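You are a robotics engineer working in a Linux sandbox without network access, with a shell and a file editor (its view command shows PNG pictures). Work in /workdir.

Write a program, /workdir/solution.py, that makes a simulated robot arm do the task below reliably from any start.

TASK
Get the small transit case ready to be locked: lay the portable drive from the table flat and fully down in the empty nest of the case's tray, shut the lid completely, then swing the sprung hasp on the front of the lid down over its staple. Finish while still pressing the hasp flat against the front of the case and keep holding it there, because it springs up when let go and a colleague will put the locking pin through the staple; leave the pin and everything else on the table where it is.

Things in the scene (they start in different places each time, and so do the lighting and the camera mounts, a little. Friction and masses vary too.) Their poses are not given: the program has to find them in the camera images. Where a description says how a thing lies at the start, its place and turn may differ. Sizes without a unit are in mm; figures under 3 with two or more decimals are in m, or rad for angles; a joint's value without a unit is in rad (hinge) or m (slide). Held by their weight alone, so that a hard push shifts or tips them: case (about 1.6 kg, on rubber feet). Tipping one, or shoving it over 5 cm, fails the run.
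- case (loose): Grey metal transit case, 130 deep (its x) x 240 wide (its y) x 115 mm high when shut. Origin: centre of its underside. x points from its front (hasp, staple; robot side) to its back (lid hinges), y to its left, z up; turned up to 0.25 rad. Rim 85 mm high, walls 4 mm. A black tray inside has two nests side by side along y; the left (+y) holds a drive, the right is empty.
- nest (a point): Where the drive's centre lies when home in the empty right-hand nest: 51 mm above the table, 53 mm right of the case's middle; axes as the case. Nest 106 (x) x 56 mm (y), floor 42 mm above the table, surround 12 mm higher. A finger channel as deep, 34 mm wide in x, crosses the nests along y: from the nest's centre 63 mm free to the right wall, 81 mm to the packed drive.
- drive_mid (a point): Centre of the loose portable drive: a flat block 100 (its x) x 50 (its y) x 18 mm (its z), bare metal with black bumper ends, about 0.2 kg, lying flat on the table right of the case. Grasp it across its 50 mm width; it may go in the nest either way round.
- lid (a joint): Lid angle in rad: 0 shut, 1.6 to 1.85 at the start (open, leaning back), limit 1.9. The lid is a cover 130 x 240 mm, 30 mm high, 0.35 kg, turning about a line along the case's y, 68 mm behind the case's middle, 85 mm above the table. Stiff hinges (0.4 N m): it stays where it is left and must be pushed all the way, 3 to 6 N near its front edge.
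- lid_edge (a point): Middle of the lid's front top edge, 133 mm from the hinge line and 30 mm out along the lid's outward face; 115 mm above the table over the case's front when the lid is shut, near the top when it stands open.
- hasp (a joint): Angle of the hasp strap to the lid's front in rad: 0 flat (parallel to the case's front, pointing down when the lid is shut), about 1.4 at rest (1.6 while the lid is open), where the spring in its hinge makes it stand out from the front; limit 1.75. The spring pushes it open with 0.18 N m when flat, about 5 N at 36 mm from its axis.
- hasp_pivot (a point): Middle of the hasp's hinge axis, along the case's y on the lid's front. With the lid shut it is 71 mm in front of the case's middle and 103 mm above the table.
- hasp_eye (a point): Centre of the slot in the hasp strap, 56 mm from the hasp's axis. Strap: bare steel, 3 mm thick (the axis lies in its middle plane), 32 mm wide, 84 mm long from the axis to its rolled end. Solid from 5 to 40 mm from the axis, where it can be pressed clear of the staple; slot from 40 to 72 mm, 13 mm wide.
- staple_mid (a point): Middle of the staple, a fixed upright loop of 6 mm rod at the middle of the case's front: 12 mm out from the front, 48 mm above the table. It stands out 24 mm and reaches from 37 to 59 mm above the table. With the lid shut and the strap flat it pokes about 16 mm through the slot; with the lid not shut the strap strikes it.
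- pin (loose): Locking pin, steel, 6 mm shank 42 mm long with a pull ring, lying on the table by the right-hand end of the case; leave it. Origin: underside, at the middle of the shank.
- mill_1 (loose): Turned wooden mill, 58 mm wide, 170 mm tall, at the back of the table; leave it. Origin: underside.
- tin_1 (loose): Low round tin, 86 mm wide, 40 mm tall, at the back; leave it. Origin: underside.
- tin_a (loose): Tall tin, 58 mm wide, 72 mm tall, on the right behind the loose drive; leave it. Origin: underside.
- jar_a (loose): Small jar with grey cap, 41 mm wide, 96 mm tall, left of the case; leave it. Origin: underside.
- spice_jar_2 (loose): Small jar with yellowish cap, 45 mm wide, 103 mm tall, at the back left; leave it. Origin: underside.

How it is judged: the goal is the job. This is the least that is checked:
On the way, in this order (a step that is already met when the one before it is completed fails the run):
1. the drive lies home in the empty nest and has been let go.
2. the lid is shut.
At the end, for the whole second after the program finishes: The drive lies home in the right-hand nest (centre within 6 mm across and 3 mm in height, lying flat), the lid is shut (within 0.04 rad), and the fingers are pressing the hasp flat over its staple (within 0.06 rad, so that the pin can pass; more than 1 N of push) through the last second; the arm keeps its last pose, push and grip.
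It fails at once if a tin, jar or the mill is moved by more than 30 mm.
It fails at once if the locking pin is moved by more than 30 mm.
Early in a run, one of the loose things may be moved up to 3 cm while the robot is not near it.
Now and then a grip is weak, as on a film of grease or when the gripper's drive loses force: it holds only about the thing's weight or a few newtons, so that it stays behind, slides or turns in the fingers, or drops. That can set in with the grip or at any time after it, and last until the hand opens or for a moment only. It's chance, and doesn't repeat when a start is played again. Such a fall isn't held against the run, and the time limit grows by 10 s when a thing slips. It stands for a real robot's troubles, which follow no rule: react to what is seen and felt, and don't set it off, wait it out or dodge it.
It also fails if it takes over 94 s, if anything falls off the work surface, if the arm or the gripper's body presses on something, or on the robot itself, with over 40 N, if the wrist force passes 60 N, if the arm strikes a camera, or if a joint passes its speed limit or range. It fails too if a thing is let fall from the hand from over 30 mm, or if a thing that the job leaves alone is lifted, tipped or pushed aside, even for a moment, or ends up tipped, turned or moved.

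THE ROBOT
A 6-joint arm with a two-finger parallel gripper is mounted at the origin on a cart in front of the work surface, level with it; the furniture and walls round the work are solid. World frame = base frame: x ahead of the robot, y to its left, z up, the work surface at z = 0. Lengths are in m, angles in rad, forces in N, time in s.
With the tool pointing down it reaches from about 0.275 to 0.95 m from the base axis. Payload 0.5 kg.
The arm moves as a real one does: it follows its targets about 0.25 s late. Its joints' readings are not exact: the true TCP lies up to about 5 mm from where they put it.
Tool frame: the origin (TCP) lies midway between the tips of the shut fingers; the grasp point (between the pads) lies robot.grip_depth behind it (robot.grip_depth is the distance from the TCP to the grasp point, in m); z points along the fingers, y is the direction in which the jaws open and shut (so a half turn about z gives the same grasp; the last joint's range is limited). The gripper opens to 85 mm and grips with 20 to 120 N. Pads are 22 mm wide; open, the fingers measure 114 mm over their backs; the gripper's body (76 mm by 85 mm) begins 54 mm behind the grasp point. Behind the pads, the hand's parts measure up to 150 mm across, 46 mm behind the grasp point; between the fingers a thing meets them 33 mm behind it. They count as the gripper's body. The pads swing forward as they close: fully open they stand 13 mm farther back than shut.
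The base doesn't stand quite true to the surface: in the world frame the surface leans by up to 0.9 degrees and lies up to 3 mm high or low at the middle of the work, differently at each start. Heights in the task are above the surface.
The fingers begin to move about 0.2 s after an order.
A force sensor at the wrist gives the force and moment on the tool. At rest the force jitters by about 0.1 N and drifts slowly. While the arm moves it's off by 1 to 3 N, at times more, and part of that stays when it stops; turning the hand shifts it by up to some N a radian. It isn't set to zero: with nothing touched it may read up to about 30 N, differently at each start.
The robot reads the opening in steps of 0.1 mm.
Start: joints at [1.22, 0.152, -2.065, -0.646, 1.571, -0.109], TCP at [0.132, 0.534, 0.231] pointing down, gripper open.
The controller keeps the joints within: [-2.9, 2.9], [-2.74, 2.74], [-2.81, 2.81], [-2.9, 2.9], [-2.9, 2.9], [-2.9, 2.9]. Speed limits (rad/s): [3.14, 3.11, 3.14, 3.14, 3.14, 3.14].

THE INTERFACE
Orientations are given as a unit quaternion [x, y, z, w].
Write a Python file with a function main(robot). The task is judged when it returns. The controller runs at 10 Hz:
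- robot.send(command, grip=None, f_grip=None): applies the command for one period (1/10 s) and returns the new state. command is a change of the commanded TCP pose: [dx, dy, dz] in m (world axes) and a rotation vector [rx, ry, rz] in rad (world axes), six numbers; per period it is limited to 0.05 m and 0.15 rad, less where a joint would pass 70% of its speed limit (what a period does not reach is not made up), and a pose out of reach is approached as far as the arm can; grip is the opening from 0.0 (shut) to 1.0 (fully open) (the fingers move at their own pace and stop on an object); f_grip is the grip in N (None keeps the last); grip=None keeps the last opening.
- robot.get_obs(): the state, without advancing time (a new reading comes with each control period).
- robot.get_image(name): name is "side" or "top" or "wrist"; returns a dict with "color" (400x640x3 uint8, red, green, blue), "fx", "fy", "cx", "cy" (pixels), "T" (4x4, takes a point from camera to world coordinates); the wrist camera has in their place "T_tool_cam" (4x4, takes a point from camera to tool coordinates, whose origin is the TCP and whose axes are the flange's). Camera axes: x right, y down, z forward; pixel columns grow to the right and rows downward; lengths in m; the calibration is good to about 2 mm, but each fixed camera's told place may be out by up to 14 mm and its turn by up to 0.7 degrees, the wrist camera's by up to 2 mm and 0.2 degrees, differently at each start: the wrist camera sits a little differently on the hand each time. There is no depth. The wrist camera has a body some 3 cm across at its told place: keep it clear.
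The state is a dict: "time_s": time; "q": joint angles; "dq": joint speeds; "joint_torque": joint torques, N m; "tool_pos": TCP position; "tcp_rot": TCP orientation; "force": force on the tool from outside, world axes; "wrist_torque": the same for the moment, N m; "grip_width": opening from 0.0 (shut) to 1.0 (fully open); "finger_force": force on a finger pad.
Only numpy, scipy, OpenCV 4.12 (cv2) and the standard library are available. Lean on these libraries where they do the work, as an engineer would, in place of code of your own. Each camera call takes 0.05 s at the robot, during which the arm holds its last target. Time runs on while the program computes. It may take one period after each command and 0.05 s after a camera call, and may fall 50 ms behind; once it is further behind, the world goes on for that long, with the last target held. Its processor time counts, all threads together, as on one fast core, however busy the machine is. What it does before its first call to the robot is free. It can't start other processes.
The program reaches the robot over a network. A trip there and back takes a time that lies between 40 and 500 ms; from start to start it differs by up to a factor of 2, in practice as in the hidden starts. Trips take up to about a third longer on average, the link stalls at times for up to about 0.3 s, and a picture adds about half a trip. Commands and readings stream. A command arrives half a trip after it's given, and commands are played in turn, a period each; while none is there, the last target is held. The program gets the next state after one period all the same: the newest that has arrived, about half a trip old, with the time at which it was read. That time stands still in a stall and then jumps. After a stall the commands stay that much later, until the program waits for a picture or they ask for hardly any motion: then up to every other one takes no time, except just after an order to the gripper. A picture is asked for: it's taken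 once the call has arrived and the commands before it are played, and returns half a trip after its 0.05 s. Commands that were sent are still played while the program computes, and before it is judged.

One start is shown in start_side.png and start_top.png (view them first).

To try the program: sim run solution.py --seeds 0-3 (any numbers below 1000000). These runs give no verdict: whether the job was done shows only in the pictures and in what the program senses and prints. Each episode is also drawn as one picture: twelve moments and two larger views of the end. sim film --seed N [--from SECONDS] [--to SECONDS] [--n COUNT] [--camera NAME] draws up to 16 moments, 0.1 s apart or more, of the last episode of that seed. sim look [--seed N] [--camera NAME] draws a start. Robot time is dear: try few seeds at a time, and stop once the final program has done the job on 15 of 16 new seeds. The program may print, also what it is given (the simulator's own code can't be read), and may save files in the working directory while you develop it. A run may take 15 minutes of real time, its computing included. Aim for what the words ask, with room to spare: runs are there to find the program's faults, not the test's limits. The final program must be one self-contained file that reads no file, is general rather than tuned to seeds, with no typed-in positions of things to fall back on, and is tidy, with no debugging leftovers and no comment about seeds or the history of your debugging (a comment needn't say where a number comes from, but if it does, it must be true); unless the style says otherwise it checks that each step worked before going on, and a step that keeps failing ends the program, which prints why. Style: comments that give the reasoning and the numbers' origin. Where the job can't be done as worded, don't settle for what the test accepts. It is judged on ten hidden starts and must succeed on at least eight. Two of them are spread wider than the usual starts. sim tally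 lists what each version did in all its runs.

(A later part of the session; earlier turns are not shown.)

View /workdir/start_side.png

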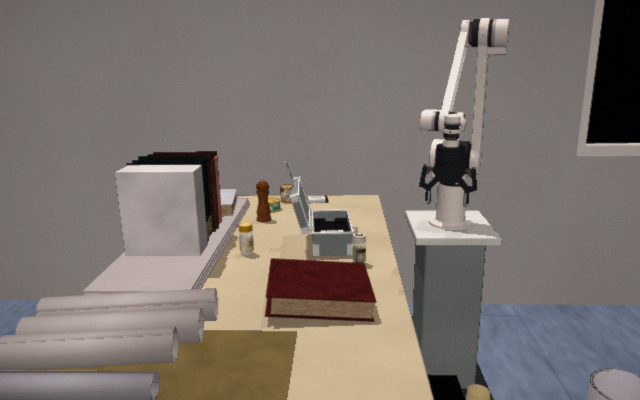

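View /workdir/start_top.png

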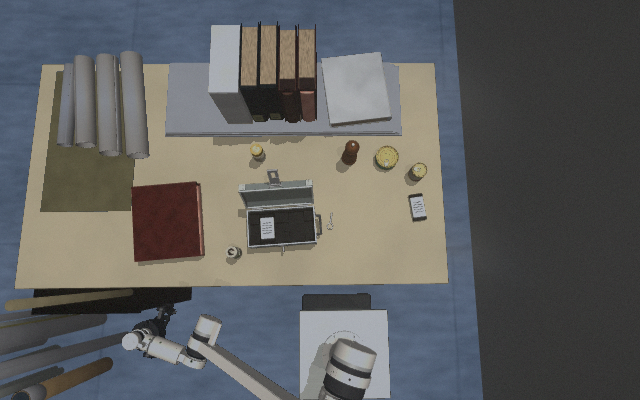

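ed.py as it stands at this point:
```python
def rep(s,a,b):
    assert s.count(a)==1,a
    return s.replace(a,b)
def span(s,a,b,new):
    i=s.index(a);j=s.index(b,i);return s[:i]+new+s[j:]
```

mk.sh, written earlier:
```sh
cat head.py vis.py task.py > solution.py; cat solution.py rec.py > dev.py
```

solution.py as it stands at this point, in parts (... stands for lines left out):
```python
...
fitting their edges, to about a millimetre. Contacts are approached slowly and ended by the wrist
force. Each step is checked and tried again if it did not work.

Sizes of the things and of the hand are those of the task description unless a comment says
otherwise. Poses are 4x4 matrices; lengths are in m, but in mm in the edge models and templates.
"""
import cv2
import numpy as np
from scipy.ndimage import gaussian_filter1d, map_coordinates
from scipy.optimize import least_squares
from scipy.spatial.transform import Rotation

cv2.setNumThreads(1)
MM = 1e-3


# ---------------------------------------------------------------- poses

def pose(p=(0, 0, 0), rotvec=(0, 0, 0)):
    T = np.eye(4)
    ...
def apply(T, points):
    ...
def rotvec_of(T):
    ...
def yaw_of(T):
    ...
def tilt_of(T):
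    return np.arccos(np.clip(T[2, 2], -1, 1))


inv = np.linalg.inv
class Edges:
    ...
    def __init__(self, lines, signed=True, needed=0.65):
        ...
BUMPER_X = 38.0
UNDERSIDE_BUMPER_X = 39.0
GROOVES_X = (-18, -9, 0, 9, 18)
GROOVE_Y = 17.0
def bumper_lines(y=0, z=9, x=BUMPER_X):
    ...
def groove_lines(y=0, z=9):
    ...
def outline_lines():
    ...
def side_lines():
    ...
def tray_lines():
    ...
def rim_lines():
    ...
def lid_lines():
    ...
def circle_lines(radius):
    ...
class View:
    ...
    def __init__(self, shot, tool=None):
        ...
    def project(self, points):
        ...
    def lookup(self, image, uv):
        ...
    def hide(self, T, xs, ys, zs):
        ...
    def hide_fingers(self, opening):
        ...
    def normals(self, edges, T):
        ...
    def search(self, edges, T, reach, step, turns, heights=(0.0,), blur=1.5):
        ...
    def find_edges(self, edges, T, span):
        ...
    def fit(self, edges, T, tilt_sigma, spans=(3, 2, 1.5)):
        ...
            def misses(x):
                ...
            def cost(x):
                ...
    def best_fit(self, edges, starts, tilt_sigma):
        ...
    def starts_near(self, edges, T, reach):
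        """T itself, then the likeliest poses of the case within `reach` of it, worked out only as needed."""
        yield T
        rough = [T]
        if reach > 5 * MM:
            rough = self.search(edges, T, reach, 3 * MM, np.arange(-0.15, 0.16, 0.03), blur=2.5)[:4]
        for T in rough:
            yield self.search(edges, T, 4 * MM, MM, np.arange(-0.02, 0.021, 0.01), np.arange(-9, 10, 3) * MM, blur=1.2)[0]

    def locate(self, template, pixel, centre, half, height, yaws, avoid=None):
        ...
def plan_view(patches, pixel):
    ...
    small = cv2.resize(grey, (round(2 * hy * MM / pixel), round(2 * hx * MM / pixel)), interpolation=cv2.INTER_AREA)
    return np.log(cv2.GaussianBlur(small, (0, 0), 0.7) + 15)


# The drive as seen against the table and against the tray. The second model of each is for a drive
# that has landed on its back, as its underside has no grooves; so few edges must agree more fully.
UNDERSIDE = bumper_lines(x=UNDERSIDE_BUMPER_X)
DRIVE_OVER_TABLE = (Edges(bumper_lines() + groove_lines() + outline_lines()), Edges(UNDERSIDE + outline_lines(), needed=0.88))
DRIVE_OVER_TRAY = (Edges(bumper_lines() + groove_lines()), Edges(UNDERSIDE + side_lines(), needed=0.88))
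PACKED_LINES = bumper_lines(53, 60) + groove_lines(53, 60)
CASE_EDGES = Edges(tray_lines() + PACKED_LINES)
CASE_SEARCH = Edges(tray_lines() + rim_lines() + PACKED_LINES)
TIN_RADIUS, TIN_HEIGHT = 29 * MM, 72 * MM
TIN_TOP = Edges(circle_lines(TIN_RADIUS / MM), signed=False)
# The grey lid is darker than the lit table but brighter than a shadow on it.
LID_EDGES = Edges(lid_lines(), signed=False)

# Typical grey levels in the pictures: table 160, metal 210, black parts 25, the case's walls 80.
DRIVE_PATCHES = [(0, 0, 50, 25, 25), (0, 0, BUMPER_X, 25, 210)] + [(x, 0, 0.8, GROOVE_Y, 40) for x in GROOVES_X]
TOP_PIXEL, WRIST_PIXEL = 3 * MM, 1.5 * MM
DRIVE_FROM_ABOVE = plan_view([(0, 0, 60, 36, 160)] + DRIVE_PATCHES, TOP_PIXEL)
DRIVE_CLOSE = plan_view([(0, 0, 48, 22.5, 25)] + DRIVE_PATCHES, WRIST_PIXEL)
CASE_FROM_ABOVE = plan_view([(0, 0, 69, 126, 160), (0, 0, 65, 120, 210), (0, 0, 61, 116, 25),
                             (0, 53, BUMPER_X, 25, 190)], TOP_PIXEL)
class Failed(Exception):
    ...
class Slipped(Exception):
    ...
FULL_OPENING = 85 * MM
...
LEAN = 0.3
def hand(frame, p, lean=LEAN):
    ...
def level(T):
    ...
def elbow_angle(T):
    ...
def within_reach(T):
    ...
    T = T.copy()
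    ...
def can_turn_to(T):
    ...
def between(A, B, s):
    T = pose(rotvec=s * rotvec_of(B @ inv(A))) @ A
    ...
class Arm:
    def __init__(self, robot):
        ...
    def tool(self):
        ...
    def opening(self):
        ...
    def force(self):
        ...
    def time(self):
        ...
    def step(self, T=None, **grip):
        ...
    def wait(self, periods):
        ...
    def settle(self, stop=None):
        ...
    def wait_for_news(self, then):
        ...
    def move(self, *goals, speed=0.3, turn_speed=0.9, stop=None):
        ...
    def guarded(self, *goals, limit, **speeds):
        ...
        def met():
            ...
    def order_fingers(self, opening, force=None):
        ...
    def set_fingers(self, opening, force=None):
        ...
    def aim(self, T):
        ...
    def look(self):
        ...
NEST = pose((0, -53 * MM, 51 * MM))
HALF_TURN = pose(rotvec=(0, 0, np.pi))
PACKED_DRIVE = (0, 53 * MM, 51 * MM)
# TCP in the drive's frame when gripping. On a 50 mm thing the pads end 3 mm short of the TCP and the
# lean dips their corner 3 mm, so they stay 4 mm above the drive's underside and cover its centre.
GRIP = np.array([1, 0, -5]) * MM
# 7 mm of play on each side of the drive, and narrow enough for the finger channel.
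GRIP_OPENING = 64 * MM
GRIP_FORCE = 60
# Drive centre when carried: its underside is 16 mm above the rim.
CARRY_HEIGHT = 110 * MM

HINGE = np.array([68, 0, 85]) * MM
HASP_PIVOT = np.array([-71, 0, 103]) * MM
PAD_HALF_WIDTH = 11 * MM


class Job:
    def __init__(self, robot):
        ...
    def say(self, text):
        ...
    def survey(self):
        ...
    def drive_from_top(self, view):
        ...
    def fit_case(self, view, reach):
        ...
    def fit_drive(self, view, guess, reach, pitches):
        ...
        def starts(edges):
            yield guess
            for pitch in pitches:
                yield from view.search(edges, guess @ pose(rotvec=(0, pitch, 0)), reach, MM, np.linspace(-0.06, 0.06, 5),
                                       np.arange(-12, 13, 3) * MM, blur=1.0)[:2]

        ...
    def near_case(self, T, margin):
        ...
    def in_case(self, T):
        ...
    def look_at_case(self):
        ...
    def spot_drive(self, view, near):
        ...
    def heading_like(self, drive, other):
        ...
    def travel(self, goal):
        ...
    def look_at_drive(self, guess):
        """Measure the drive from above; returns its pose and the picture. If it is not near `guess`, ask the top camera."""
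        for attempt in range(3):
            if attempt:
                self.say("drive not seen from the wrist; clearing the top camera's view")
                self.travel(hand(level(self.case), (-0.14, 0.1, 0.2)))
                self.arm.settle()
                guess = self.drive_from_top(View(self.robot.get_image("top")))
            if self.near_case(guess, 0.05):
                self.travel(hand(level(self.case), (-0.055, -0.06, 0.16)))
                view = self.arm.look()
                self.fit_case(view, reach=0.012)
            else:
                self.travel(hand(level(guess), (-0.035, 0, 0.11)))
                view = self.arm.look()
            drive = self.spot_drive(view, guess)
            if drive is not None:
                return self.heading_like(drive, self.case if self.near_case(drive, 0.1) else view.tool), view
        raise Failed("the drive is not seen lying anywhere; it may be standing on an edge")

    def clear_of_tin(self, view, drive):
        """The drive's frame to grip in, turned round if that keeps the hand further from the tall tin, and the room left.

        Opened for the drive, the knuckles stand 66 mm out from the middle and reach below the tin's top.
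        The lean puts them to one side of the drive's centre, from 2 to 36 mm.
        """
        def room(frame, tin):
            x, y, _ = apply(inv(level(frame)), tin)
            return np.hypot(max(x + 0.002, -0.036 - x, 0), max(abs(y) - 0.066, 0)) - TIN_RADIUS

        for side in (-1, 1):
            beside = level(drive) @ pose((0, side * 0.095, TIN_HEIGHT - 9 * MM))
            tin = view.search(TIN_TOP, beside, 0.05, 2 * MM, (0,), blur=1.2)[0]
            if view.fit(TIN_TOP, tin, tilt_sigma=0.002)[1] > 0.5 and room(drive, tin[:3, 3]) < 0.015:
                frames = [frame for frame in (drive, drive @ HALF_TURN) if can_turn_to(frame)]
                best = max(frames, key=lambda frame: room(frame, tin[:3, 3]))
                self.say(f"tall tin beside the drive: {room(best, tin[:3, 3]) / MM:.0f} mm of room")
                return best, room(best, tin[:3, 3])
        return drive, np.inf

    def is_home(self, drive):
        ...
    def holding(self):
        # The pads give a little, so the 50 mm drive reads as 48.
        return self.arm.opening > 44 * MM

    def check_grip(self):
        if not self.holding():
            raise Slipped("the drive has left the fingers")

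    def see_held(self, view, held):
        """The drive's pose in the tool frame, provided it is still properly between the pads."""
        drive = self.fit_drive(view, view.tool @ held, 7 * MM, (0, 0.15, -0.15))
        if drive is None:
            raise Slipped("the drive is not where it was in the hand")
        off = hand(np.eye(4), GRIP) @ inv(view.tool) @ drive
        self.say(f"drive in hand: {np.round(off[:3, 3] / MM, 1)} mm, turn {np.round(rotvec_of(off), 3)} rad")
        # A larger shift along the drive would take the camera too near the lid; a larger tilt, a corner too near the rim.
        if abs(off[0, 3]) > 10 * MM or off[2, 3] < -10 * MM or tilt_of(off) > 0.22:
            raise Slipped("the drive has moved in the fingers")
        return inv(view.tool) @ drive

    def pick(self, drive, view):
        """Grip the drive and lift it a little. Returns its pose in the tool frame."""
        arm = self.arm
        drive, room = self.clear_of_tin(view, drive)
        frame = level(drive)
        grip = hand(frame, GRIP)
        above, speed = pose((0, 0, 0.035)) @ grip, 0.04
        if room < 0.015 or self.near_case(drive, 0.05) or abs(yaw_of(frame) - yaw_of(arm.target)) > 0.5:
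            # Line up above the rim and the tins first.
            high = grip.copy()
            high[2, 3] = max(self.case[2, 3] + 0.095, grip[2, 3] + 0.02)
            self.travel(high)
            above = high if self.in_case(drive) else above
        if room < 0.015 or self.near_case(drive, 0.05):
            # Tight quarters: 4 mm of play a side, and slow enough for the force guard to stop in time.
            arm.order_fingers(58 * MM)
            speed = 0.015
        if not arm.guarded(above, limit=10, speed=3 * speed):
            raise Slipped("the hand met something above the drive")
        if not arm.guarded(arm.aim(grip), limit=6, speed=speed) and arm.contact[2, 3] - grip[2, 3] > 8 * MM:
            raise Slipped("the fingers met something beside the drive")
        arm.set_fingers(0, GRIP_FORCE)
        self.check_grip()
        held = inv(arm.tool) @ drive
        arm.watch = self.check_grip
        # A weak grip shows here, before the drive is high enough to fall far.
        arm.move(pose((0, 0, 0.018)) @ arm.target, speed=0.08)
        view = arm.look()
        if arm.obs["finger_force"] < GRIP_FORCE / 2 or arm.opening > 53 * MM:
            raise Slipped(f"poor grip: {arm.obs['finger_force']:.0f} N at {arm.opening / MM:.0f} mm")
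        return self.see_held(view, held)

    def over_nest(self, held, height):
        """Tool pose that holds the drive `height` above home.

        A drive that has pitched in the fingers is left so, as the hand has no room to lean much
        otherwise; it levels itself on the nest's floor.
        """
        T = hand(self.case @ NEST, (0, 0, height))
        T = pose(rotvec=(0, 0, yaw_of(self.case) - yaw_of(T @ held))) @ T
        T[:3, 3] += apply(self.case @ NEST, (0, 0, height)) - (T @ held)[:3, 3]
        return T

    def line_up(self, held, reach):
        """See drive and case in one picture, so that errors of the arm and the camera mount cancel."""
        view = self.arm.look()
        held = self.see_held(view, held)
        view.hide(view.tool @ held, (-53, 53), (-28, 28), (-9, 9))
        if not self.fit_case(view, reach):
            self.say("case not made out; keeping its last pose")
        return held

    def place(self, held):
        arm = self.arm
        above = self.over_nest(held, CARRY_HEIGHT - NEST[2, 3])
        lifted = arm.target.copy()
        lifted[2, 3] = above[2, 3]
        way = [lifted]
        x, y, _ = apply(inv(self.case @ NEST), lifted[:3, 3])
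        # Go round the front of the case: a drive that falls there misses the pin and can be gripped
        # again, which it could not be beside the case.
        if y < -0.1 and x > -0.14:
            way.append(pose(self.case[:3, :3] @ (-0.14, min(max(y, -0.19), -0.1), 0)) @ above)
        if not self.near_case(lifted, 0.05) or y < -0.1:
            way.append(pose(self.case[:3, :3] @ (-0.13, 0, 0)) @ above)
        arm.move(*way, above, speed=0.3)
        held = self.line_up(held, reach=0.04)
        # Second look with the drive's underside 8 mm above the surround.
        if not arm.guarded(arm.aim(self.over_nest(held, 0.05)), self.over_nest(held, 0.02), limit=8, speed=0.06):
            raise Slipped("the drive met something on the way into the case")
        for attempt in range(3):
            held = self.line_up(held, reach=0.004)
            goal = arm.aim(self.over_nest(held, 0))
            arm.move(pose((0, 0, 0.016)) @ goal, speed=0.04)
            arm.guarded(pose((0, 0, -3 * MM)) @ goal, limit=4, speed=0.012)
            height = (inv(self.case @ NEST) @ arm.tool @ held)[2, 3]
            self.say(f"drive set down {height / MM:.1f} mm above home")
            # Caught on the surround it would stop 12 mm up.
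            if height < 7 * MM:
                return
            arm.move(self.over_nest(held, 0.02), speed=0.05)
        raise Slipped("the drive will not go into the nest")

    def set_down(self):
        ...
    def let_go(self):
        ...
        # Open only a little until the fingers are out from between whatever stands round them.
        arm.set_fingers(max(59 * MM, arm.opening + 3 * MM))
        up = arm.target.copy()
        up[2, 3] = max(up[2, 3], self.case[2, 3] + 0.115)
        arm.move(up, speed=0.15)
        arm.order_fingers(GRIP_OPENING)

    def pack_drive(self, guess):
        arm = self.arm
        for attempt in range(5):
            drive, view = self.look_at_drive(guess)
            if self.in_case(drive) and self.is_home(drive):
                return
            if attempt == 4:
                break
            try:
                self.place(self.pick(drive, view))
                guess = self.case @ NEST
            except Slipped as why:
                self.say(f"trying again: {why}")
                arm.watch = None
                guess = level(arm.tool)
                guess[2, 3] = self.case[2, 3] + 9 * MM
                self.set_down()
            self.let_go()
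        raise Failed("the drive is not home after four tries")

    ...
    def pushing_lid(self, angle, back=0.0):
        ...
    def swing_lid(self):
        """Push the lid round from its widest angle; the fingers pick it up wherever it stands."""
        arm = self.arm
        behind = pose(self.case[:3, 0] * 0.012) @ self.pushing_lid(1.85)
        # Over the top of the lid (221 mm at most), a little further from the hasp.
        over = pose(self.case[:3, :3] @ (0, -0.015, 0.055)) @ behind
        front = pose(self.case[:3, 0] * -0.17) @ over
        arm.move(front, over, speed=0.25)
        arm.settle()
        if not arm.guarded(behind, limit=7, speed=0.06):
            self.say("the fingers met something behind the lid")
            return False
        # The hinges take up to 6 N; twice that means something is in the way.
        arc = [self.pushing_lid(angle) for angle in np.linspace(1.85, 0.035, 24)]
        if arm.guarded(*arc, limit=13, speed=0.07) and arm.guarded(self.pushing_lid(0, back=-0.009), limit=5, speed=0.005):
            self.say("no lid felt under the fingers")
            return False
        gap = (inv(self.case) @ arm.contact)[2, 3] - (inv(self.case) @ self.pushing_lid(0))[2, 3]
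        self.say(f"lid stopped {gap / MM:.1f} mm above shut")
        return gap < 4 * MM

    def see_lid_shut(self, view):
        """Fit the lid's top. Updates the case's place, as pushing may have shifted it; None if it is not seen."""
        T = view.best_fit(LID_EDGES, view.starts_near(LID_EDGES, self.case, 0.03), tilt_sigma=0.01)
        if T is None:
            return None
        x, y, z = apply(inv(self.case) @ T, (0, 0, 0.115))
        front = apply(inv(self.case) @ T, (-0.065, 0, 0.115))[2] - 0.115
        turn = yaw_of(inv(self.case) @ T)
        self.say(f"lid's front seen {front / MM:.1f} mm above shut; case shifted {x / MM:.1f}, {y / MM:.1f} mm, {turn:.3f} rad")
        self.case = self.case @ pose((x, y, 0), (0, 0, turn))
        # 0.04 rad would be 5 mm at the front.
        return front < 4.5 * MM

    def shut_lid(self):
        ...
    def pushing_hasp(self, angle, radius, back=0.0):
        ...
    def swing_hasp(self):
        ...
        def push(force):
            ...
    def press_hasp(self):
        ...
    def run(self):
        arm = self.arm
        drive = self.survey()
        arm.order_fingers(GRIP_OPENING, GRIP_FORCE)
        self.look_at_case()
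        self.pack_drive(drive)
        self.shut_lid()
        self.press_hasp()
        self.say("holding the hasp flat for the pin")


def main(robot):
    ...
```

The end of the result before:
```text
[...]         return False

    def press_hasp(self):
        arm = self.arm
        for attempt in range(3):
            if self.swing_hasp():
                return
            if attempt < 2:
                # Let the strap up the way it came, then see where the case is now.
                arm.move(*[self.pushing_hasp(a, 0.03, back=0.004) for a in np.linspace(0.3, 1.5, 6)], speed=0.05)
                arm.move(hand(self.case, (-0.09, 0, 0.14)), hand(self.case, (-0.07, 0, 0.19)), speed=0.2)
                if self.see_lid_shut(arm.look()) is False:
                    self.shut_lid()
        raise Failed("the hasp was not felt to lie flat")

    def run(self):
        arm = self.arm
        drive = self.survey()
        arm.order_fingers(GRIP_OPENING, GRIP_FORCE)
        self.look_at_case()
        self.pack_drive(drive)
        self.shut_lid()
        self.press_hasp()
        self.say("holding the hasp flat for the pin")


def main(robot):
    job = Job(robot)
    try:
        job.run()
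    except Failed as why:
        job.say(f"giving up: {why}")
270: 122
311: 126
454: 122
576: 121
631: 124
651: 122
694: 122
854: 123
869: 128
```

```bash
cd /workdir; python3 - <<'E'
from ed import *
s=open('task.py').read()
s=rep(s,"return self.arm.opening > 44 * MM","return 44 * MM < self.arm.opening < 56 * MM")
s=rep(s,"the drive has left the fingers","the drive is not in the fingers")
s=rep(s,'''        # A larger shift along the drive would take the camera too near the lid; a larger tilt, a corner too near the rim.
''','''        # Shifted further along, it would take the camera too near the lid. The tilt allowed is that
        # of a drive picked up with one end on the rim.
''')
s=rep(s,"tilt_of(off) > 0.22","tilt_of(off) > 0.42")
s=span(s,"    def over_nest(","    def line_up(",'''    def over_nest(self, held, height):
        """Tool pose that holds the drive's lower end `height` above the nest's floor.

        A drive that has pitched in the fingers is left so, as the hand has no room to lean much
        otherwise; it levels itself on the floor.
        """
        nest = self.case @ NEST
        T = hand(nest, (0, 0, 0))
        T = pose(rotvec=(0, 0, yaw_of(nest) - yaw_of(T @ held))) @ T
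        dip = 0.05 * abs((T @ held)[:3, 0] @ nest[:3, 2])
        T[:3, 3] += apply(nest, (0, 0, height + dip)) - (T @ held)[:3, 3]
        return T

''')
s=rep(s,'''# Drive centre when carried: its underside is 16 mm above the rim.
CARRY_HEIGHT = 110 * MM''','''# Above the nest's floor: the carried drive passes 16 mm over the rim.
CARRY_HEIGHT = 59 * MM''')
s=rep(s,"CARRY_HEIGHT - NEST[2, 3]","CARRY_HEIGHT")
s=rep(s,"    def place(self, held):\n",'    def place(self, held):\n        """Carry the drive to the nest and set it on the floor, still gripped."""\n')
s=rep(s,"pose((0, 0, -3 * MM)) @ goal","pose((0, 0, -4 * MM)) @ goal")
s=rep(s,"(inv(self.case @ NEST) @ arm.tool @ held)[2, 3]","(arm.tool - self.over_nest(held, 0))[2, 3]")
s=rep(s,"mm above home\")\n            # Caught","mm above the nest's floor\")\n            # Caught")
s=rep(s,"if height < 7 * MM","if height < 9 * MM")
s=rep(s,"    def pack_drive(self, guess):\n",'    def pack_drive(self, guess):\n        """Look, and unless the drive is seen to be home, take it from wherever it lies and put it there."""\n')
s=rep(s,'''"""Measure the drive from above; returns its pose and the picture. If it is not near `guess`, ask the top camera."""''','''"""The drive's pose and the wrist picture of it. If it is not near `guess`, the top camera is asked."""''')
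s=rep(s,'''"""The drive's frame to grip in, turned round if that keeps the hand further from the tall tin, and the room left.''','''"""The drive's frame, turned round if that keeps the hand further from the tall tin, and the room left.''')
s=rep(s,'''        if arm.guarded(*arc, limit=13, speed=0.07) and arm.guarded(self.pushing_lid(0, back=-0.009), limit=5, speed=0.005):''','''        down = self.pushing_lid(0, back=-0.009)
        if arm.guarded(*arc, limit=13, speed=0.07) and arm.guarded(down, limit=5, speed=0.005):''')
s=rep(s,'''mm above shut; case shifted {x''','''mm above shut; "
                 f"case shifted {x''')
s=rep(s,"x, y, z = apply(inv(self.case) @ T, (0, 0, 0.115))","x, y, _ = apply(inv(self.case) @ T, (0, 0, 0.115))")
s=rep(s,'''reach, MM, np.linspace(-0.06, 0.06, 5),
                                       np.arange''','''reach, MM,
                                       np.linspace(-0.06, 0.06, 5), np.arange''')
s=rep(s,'''        arm = self.arm
        drive = self.survey()
        arm.order''','''        drive = self.survey()
        self.arm.order''')
open('task.py','w').write(s)
s=open('vis.py').read()
s=rep(s,'''            yield self.search(edges, T, 4 * MM, MM, np.arange(-0.02, 0.021, 0.01), np.arange(-9, 10, 3) * MM, blur=1.2)[0]''','''            yield self.search(edges, T, 4 * MM, MM, np.linspace(-0.02, 0.02, 5), np.arange(-9, 10, 3) * MM, 1.2)[0]''')
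s=rep(s,"outline_lines()), Edges(UNDERSIDE + outline","outline_lines()),\n                    Edges(UNDERSIDE + outline")
s=rep(s,"groove_lines()), Edges(UNDERSIDE + side","groove_lines()),\n                   Edges(UNDERSIDE + side")
s=rep(s,"    return np.arccos(np.clip(T[2, 2], -1, 1))\n\n\ninv = np.linalg.inv\n","    return np.arccos(np.clip(T[2, 2], -1, 1))\n")
s=rep(s,"import numpy as np\n","import numpy as np\nfrom numpy.linalg import inv\n")
s=rep(s,"cv2.setNumThreads(1)\n","# All threads' time is counted, so more of them gain nothing.\ncv2.setNumThreads(1)\n")
s=rep(s,"# Typical grey levels in the pictures: table 160, metal 210, black parts 25, the case's walls 80.","# Templates for the first, rough search. Grey levels as in the pictures: table 160, metal 210, black 25.")
open('vis.py','w').write(s)
E
sh mk.sh; awk 'length>120{print NR": "length}' solution.py; sim run solution.py --seeds 200-203
```

```text
455: 122
seed 200: ran (46.33 s, 0.53 s of it while the program computed)
  peaks (forces smoothed over 0.04 s; joint_speed as a share of its limit): {'wrist_N': 22.25, 'joint_speed': 0.44}
  printed:
     12.2 s  drive in hand: [-0.   1.4 -1.4] mm, turn [ 0.007 -0.017  0.005] rad
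     16.4 s  drive in hand: [-0.1  1.6 -1.5] mm, turn [ 0.024 -0.018  0.002] rad
     18.6 s  drive in hand: [-0.1  1.5 -1.5] mm, turn [ 0.015 -0.017  0.005] rad
     21.4 s  drive set down -0.3 mm above the nest's floor
     24.3 s  drive from home: [0.4 1.1 0.4] mm, tilt 0.016 rad
     35.2 s  lid stopped -1.6 mm above shut
     37.0 s  lid's front seen -1.8 mm above shut; case shifted -0.4, -0.2 mm, -0.002 rad
     44.9 s  hasp stopped 0.2 mm short of where expected, pushed with 14.7 N against the spring's 6.3 N
     44.9 s  holding the hasp flat for the pin
seed 201: ran (45.1 s, 1.36 s of it while the program computed)
  peaks (forces smoothed over 0.04 s; joint_speed as a share of its limit): {'wrist_N': 18.07, 'joint_speed': 0.29}
  printed:
     11.5 s  drive in hand: [ 0.8  1.4 -0.4] mm, turn [ 0.015 -0.007 -0.002] rad
     15.0 s  drive in hand: [ 0.7  1.4 -0.7] mm, turn [ 0.012 -0.    -0.002] rad
     17.3 s  drive in hand: [ 0.7  1.4 -0.7] mm, turn [ 0.013  0.001 -0.002] rad
     20.1 s  drive set down 0.0 mm above the nest's floor
     23.1 s  drive from home: [0.8 0.9 0.7] mm, tilt 0.012 rad
     33.9 s  lid stopped -1.4 mm above shut
     35.7 s  lid's front seen -1.2 mm above shut; case shifted -0.7, -0.5 mm, -0.004 rad
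     43.7 s  hasp stopped -0.1 mm short of where expected, pushed with 11.3 N against the spring's 6.0 N
     43.7 s  holding the hasp flat for the pin
seed 202: ran (44.03 s, 0.54 s of it while the program computed)
  peaks (forces smoothed over 0.04 s; joint_speed as a share of its limit): {'wrist_N': 19.24, 'joint_speed': 0.32}
  printed:
     11.2 s  drive in hand: [-0.1  1.8 -0.6] mm, turn [ 0.006 -0.005  0.002] rad
     14.6 s  drive in hand: [-0.2  1.8 -0.9] mm, turn [0.008 0.003 0.001] rad
     16.6 s  drive in hand: [-0.2  1.9 -0.8] mm, turn [0.005 0.001 0.002] rad
     19.2 s  drive set down 0.8 mm above the nest's floor
     21.8 s  drive from home: [1.  0.6 1.3] mm, tilt 0.014 rad
     32.0 s  lid stopped 0.0 mm above shut
     33.8 s  lid's front seen -1.1 mm above shut; case shifted 0.3, -0.5 mm, 0.002 rad
     42.6 s  hasp stopped -1.3 mm short of where expected, pushed with 12.8 N against the spring's 5.6 N
     42.6 s  holding the hasp flat for the pin
seed 203: ran (45.69 s, 1.06 s of it while the program computed)
  peaks (forces smoothed over 0.04 s; joint_speed as a share of its limit): {'wrist_N': 19.71, 'joint_speed': 0.28}
  printed:
     12.1 s  drive in hand: [ 0.2  0.7 -0.9] mm, turn [ 0.015 -0.018  0.001] rad
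     15.4 s  drive in hand: [ 0.1  0.7 -1.4] mm, turn [ 0.011 -0.009  0.   ] rad
     17.5 s  drive in hand: [ 0.1  0.7 -1.3] mm, turn [ 0.008 -0.008  0.001] rad
     20.1 s  drive set down 0.1 mm above the nest's floor
     23.1 s  drive from home: [0.3 0.1 1.4] mm, tilt 0.005 rad
     33.9 s  lid stopped 1.3 mm above shut
     35.7 s  lid's front seen -1.0 mm above shut; case shifted -0.4, -0.4 mm, 0.001 rad
     44.3 s  hasp stopped -0.1 mm short of where expected, pushed with 13.1 N against the spring's 5.4 N
     44.3 s  holding the hasp flat for the pin
seed 200 drawn, picture: /workdir/pics/film_27_200.png
seed 201 drawn, picture: /workdir/pics/film_27_201.png
seed 202 drawn, picture: /workdir/pics/film_27_202.png
seed 203 drawn, picture: /workdir/pics/film_27_203.png
4 run
```

```bash
cd /workdir; sim film --seed 203 --from 28 --to 45.5 --n 12 --camera side;  sim run solution.py --seeds 204-209 | grep -v "drive in hand\|printed\|drawn"
```

View /workdir/pics/film_27_203.png

```text
picture: /workdir/pics/part_2_203.png
seed 204: ran (45.47 s, 1.08 s of it while the program computed)
  peaks (forces smoothed over 0.04 s; joint_speed as a share of its limit): {'wrist_N': 20.25, 'joint_speed': 0.28}
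     20.8 s  drive set down -0.0 mm above the nest's floor
     23.5 s  drive from home: [-0.2  1.4  1.4] mm, tilt 0.020 rad
     34.1 s  lid stopped -0.3 mm above shut
     35.8 s  lid's front seen -1.2 mm above shut; case shifted 0.2, -0.1 mm, 0.000 rad
     44.1 s  hasp stopped -0.4 mm short of where expected, pushed with 13.5 N against the spring's 6.2 N
     44.1 s  holding the hasp flat for the pin
seed 205: ran (43.36 s, 0.24 s of it while the program computed)
  peaks (forces smoothed over 0.04 s; joint_speed as a share of its limit): {'wrist_N': 19.1, 'joint_speed': 0.32}
     19.0 s  drive set down 0.0 mm above the nest's floor
     21.8 s  drive from home: [ 0.8 -0.3  1.3] mm, tilt 0.004 rad
     32.4 s  lid stopped -1.9 mm above shut
     34.2 s  lid's front seen -0.9 mm above shut; case shifted -0.3, -0.4 mm, 0.001 rad
     42.0 s  hasp stopped 1.3 mm short of where expected, pushed with 13.1 N against the spring's 6.3 N
     42.0 s  holding the hasp flat for the pin
seed 206: ran (45.04 s, 0.7 s of it while the program computed)
  peaks (forces smoothed over 0.04 s; joint_speed as a share of its limit): {'wrist_N': 19.27, 'joint_speed': 0.33}
     20.4 s  drive set down -0.1 mm above the nest's floor
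     23.1 s  drive from home: [ 1.2 -0.2  0.2] mm, tilt 0.023 rad
     33.7 s  lid stopped -1.2 mm above shut
     35.6 s  lid's front seen -2.2 mm above shut; case shifted -1.2, -0.7 mm, -0.008 rad
     43.6 s  hasp stopped 0.6 mm short of where expected, pushed with 12.7 N against the spring's 6.5 N
     43.6 s  holding the hasp flat for the pin
seed 207: ran (44.43 s, 1.23 s of it while the program computed)
  peaks (forces smoothed over 0.04 s; joint_speed as a share of its limit): {'wrist_N': 20.97, 'joint_speed': 0.52}
     19.7 s  drive set down 0.6 mm above the nest's floor
     22.5 s  drive from home: [ 0.7 -0.1  1.3] mm, tilt 0.017 rad
     33.1 s  lid stopped -1.1 mm above shut
     35.0 s  lid's front seen 0.3 mm above shut; case shifted 0.2, -0.2 mm, 0.004 rad
     43.0 s  hasp stopped 1.6 mm short of where expected, pushed with 13.9 N against the spring's 6.1 N
     43.0 s  holding the hasp flat for the pin
seed 208: ran (46.35 s, 0.57 s of it while the program computed)
  peaks (forces smoothed over 0.04 s; joint_speed as a share of its limit): {'wrist_N': 20.56, 'joint_speed': 0.4}
     21.3 s  drive set down -0.3 mm above the nest's floor
     24.1 s  drive from home: [0.8 0.9 1.1] mm, tilt 0.008 rad
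     35.1 s  lid stopped -2.6 mm above shut
     37.0 s  lid's front seen -1.0 mm above shut; case shifted -0.0, -0.5 mm, 0.000 rad
     44.9 s  hasp stopped 0.4 mm short of where expected, pushed with 13.8 N against the spring's 6.5 N
     44.9 s  holding the hasp flat for the pin
seed 209: ran (43.78 s, 0.84 s of it while the program computed)
  peaks (forces smoothed over 0.04 s; joint_speed as a share of its limit): {'wrist_N': 17.47, 'joint_speed': 0.42}
     19.6 s  drive set down 0.7 mm above the nest's floor
     22.4 s  drive from home: [0.4 1.4 2.5] mm, tilt 0.007 rad
     32.9 s  lid stopped -0.9 mm above shut
     34.6 s  lid's front seen -0.1 mm above shut; case shifted 0.9, 0.1 mm, 0.000 rad
     42.3 s  hasp stopped -0.3 mm short of where expected, pushed with 10.2 N against the spring's 6.3 N
     42.3 s  holding the hasp flat for the pin
6 run
```

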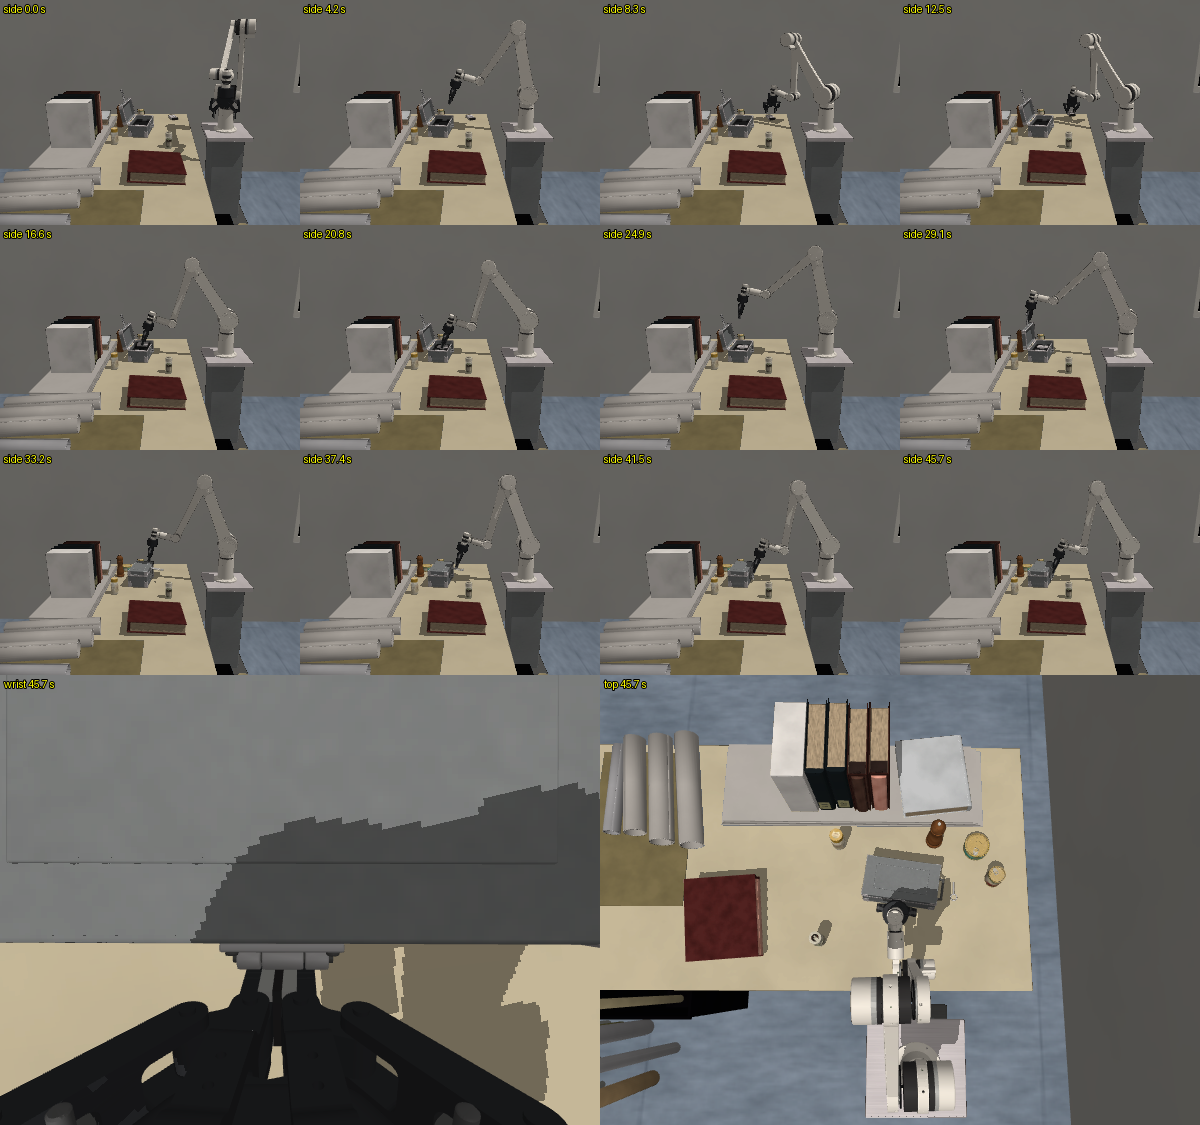

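```bash
cd /workdir; sim run solution.py --seeds 210-215 | grep -v "drive in hand\|printed\|drawn"
for s in $(seq 200 215); do sim look --seed $s --camera top | cut -d' ' -f2; done > l2.txt
python3 - <<'E'
import cv2,glob,numpy as np
R=[]
for s,f in zip(range(200,216),open('l2.txt').read().split()):
    a=cv2.imread(f);F=cv2.imread(sorted(glob.glob(f'pics/film_*_{s}.png'))[-1]);b=F[675:,600:];w=F[675:,:600]
    k=b.shape[0]/400;b=cv2.resize(b,None,fx=1/k,fy=1/k,interpolation=cv2.INTER_AREA);o=(640-b.shape[1])//2
    a=a[110:290,210:460];b=b[110:290,210-o:460-o];w=cv2.resize(w[210:390,220:360],(140,180));cv2.putText(a,str(s),(2,14),0,.5,(0,0,255))
    R.append(np.hstack([a,b,w]))
R+= [R[0]*0]*2
cv2.imwrite('m.png',np.vstack([np.hstack(R[i:i+3]) for i in range(0,18,3)]))
E
sim tally | tail -8
```

View /workdir/m.png

```text
seed 210: ran (44.07 s, 0.88 s of it while the program computed)
  peaks (forces smoothed over 0.04 s; joint_speed as a share of its limit): {'wrist_N': 16.81, 'joint_speed': 0.36}
     19.4 s  drive set down 0.5 mm above the nest's floor
     22.1 s  drive from home: [1.1 0.1 1.5] mm, tilt 0.008 rad
     32.6 s  lid stopped -0.4 mm above shut
     34.4 s  lid's front seen -1.3 mm above shut; case shifted -2.1, -0.0 mm, -0.019 rad
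     42.7 s  hasp stopped -1.0 mm short of where expected, pushed with 11.6 N against the spring's 6.3 N
     42.7 s  holding the hasp flat for the pin
seed 211: ran (44.94 s, 1.08 s of it while the program computed)
  peaks (forces smoothed over 0.04 s; joint_speed as a share of its limit): {'wrist_N': 19.46, 'joint_speed': 0.34}
     19.4 s  drive set down 0.4 mm above the nest's floor
     22.2 s  drive from home: [0.5 0.2 0.6] mm, tilt 0.020 rad
     33.2 s  lid stopped -1.8 mm above shut
     35.2 s  lid's front seen -1.0 mm above shut; case shifted -0.1, -0.6 mm, 0.003 rad
     43.5 s  hasp stopped 0.6 mm short of where expected, pushed with 11.8 N against the spring's 5.9 N
     43.5 s  holding the hasp flat for the pin
seed 212: ran (45.74 s, 0.95 s of it while the program computed)
  peaks (forces smoothed over 0.04 s; joint_speed as a share of its limit): {'wrist_N': 18.63, 'joint_speed': 0.31}
     20.8 s  drive set down 0.8 mm above the nest's floor
     23.4 s  drive from home: [ 0.2 -0.   1.2] mm, tilt 0.010 rad
     33.8 s  lid stopped -0.6 mm above shut
     35.6 s  lid's front seen -0.7 mm above shut; case shifted -0.5, 0.3 mm, -0.001 rad
     44.3 s  hasp stopped -2.6 mm short of where expected, pushed with 13.6 N against the spring's 6.5 N
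     44.3 s  holding the hasp flat for the pin
seed 213: ran (44.81 s, 0.47 s of it while the program computed)
  peaks (forces smoothed over 0.04 s; joint_speed as a share of its limit): {'wrist_N': 22.78, 'joint_speed': 0.49}
     20.2 s  drive set down -0.3 mm above the nest's floor
     22.9 s  drive from home: [0.3 1.6 0.9] mm, tilt 0.008 rad
     33.5 s  lid stopped -1.9 mm above shut
     35.3 s  lid's front seen -1.3 mm above shut; case shifted -0.4, -0.2 mm, -0.001 rad
     43.4 s  hasp stopped -0.6 mm short of where expected, pushed with 13.0 N against the spring's 6.4 N
     43.4 s  holding the hasp flat for the pin
seed 214: ran (49.74 s, 0.97 s of it while the program computed)
  peaks (forces smoothed over 0.04 s; joint_speed as a share of its limit): {'wrist_N': 23.41, 'joint_speed': 0.34}
      5.8 s  drive not seen from the wrist; clearing the top camera's view
     25.2 s  drive set down -1.0 mm above the nest's floor
     28.0 s  drive from home: [ 0.2 -0.1  0.4] mm, tilt 0.012 rad
     38.6 s  lid stopped -1.8 mm above shut
     40.4 s  lid's front seen -1.1 mm above shut; case shifted -0.3, -0.6 mm, -0.000 rad
     48.3 s  hasp stopped 0.5 mm short of where expected, pushed with 15.6 N against the spring's 6.1 N
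     48.3 s  holding the hasp flat for the pin
seed 215: ran (43.73 s, 1.08 s of it while the program computed)
  peaks (forces smoothed over 0.04 s; joint_speed as a share of its limit): {'wrist_N': 21.01, 'joint_speed': 0.48}
     19.2 s  drive set down 0.6 mm above the nest's floor
     22.0 s  drive from home: [ 0.9 -0.3  1.2] mm, tilt 0.032 rad
     32.4 s  lid stopped 0.4 mm above shut
     34.2 s  lid's front seen -0.2 mm above shut; case shifted -0.4, -0.2 mm, -0.016 rad
     42.3 s  hasp stopped 1.0 mm short of where expected, pushed with 13.7 N against the spring's 5.6 N
     42.3 s  holding the hasp flat for the pin
6 run
version 9, inj.py: 1 runs, on seeds 6; peak wrist force 17 N, highest fall 33 mm, largest shift of a thing to be left alone 0 mm
version 10, inj.py: 1 runs, on seeds 7; peak wrist force 21 N, highest fall 37 mm, largest shift of a thing to be left alone 0 mm
version 11, inj.py: 1 runs, on seeds 8; peak wrist force 7 N, highest fall 20 mm, largest shift of a thing to be left alone 0 mm
version 12, inj.py: 1 runs, on seeds 9; peak wrist force 6 N, highest fall 22 mm, largest shift of a thing to be left alone 0 mm
version 13, inj.py: 1 runs, on seeds 8; peak wrist force 19 N, highest fall 10 mm, largest shift of a thing to be left alone 0 mm
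version 14, inj.py: 1 runs, on seeds 31; peak wrist force 23 N, highest fall 0 mm, largest shift of a thing to be left alone 0 mm
version 15, inj.py: 1 runs, on seeds 8; peak wrist force 18 N, highest fall 10 mm, largest shift of a thing to be left alone 0 mm
version 16, solution.py as it stands: 16 runs, on seeds 200-215; peak wrist force 23 N, highest fall 0 mm, largest shift of a thing to be left alone 0 mm
```

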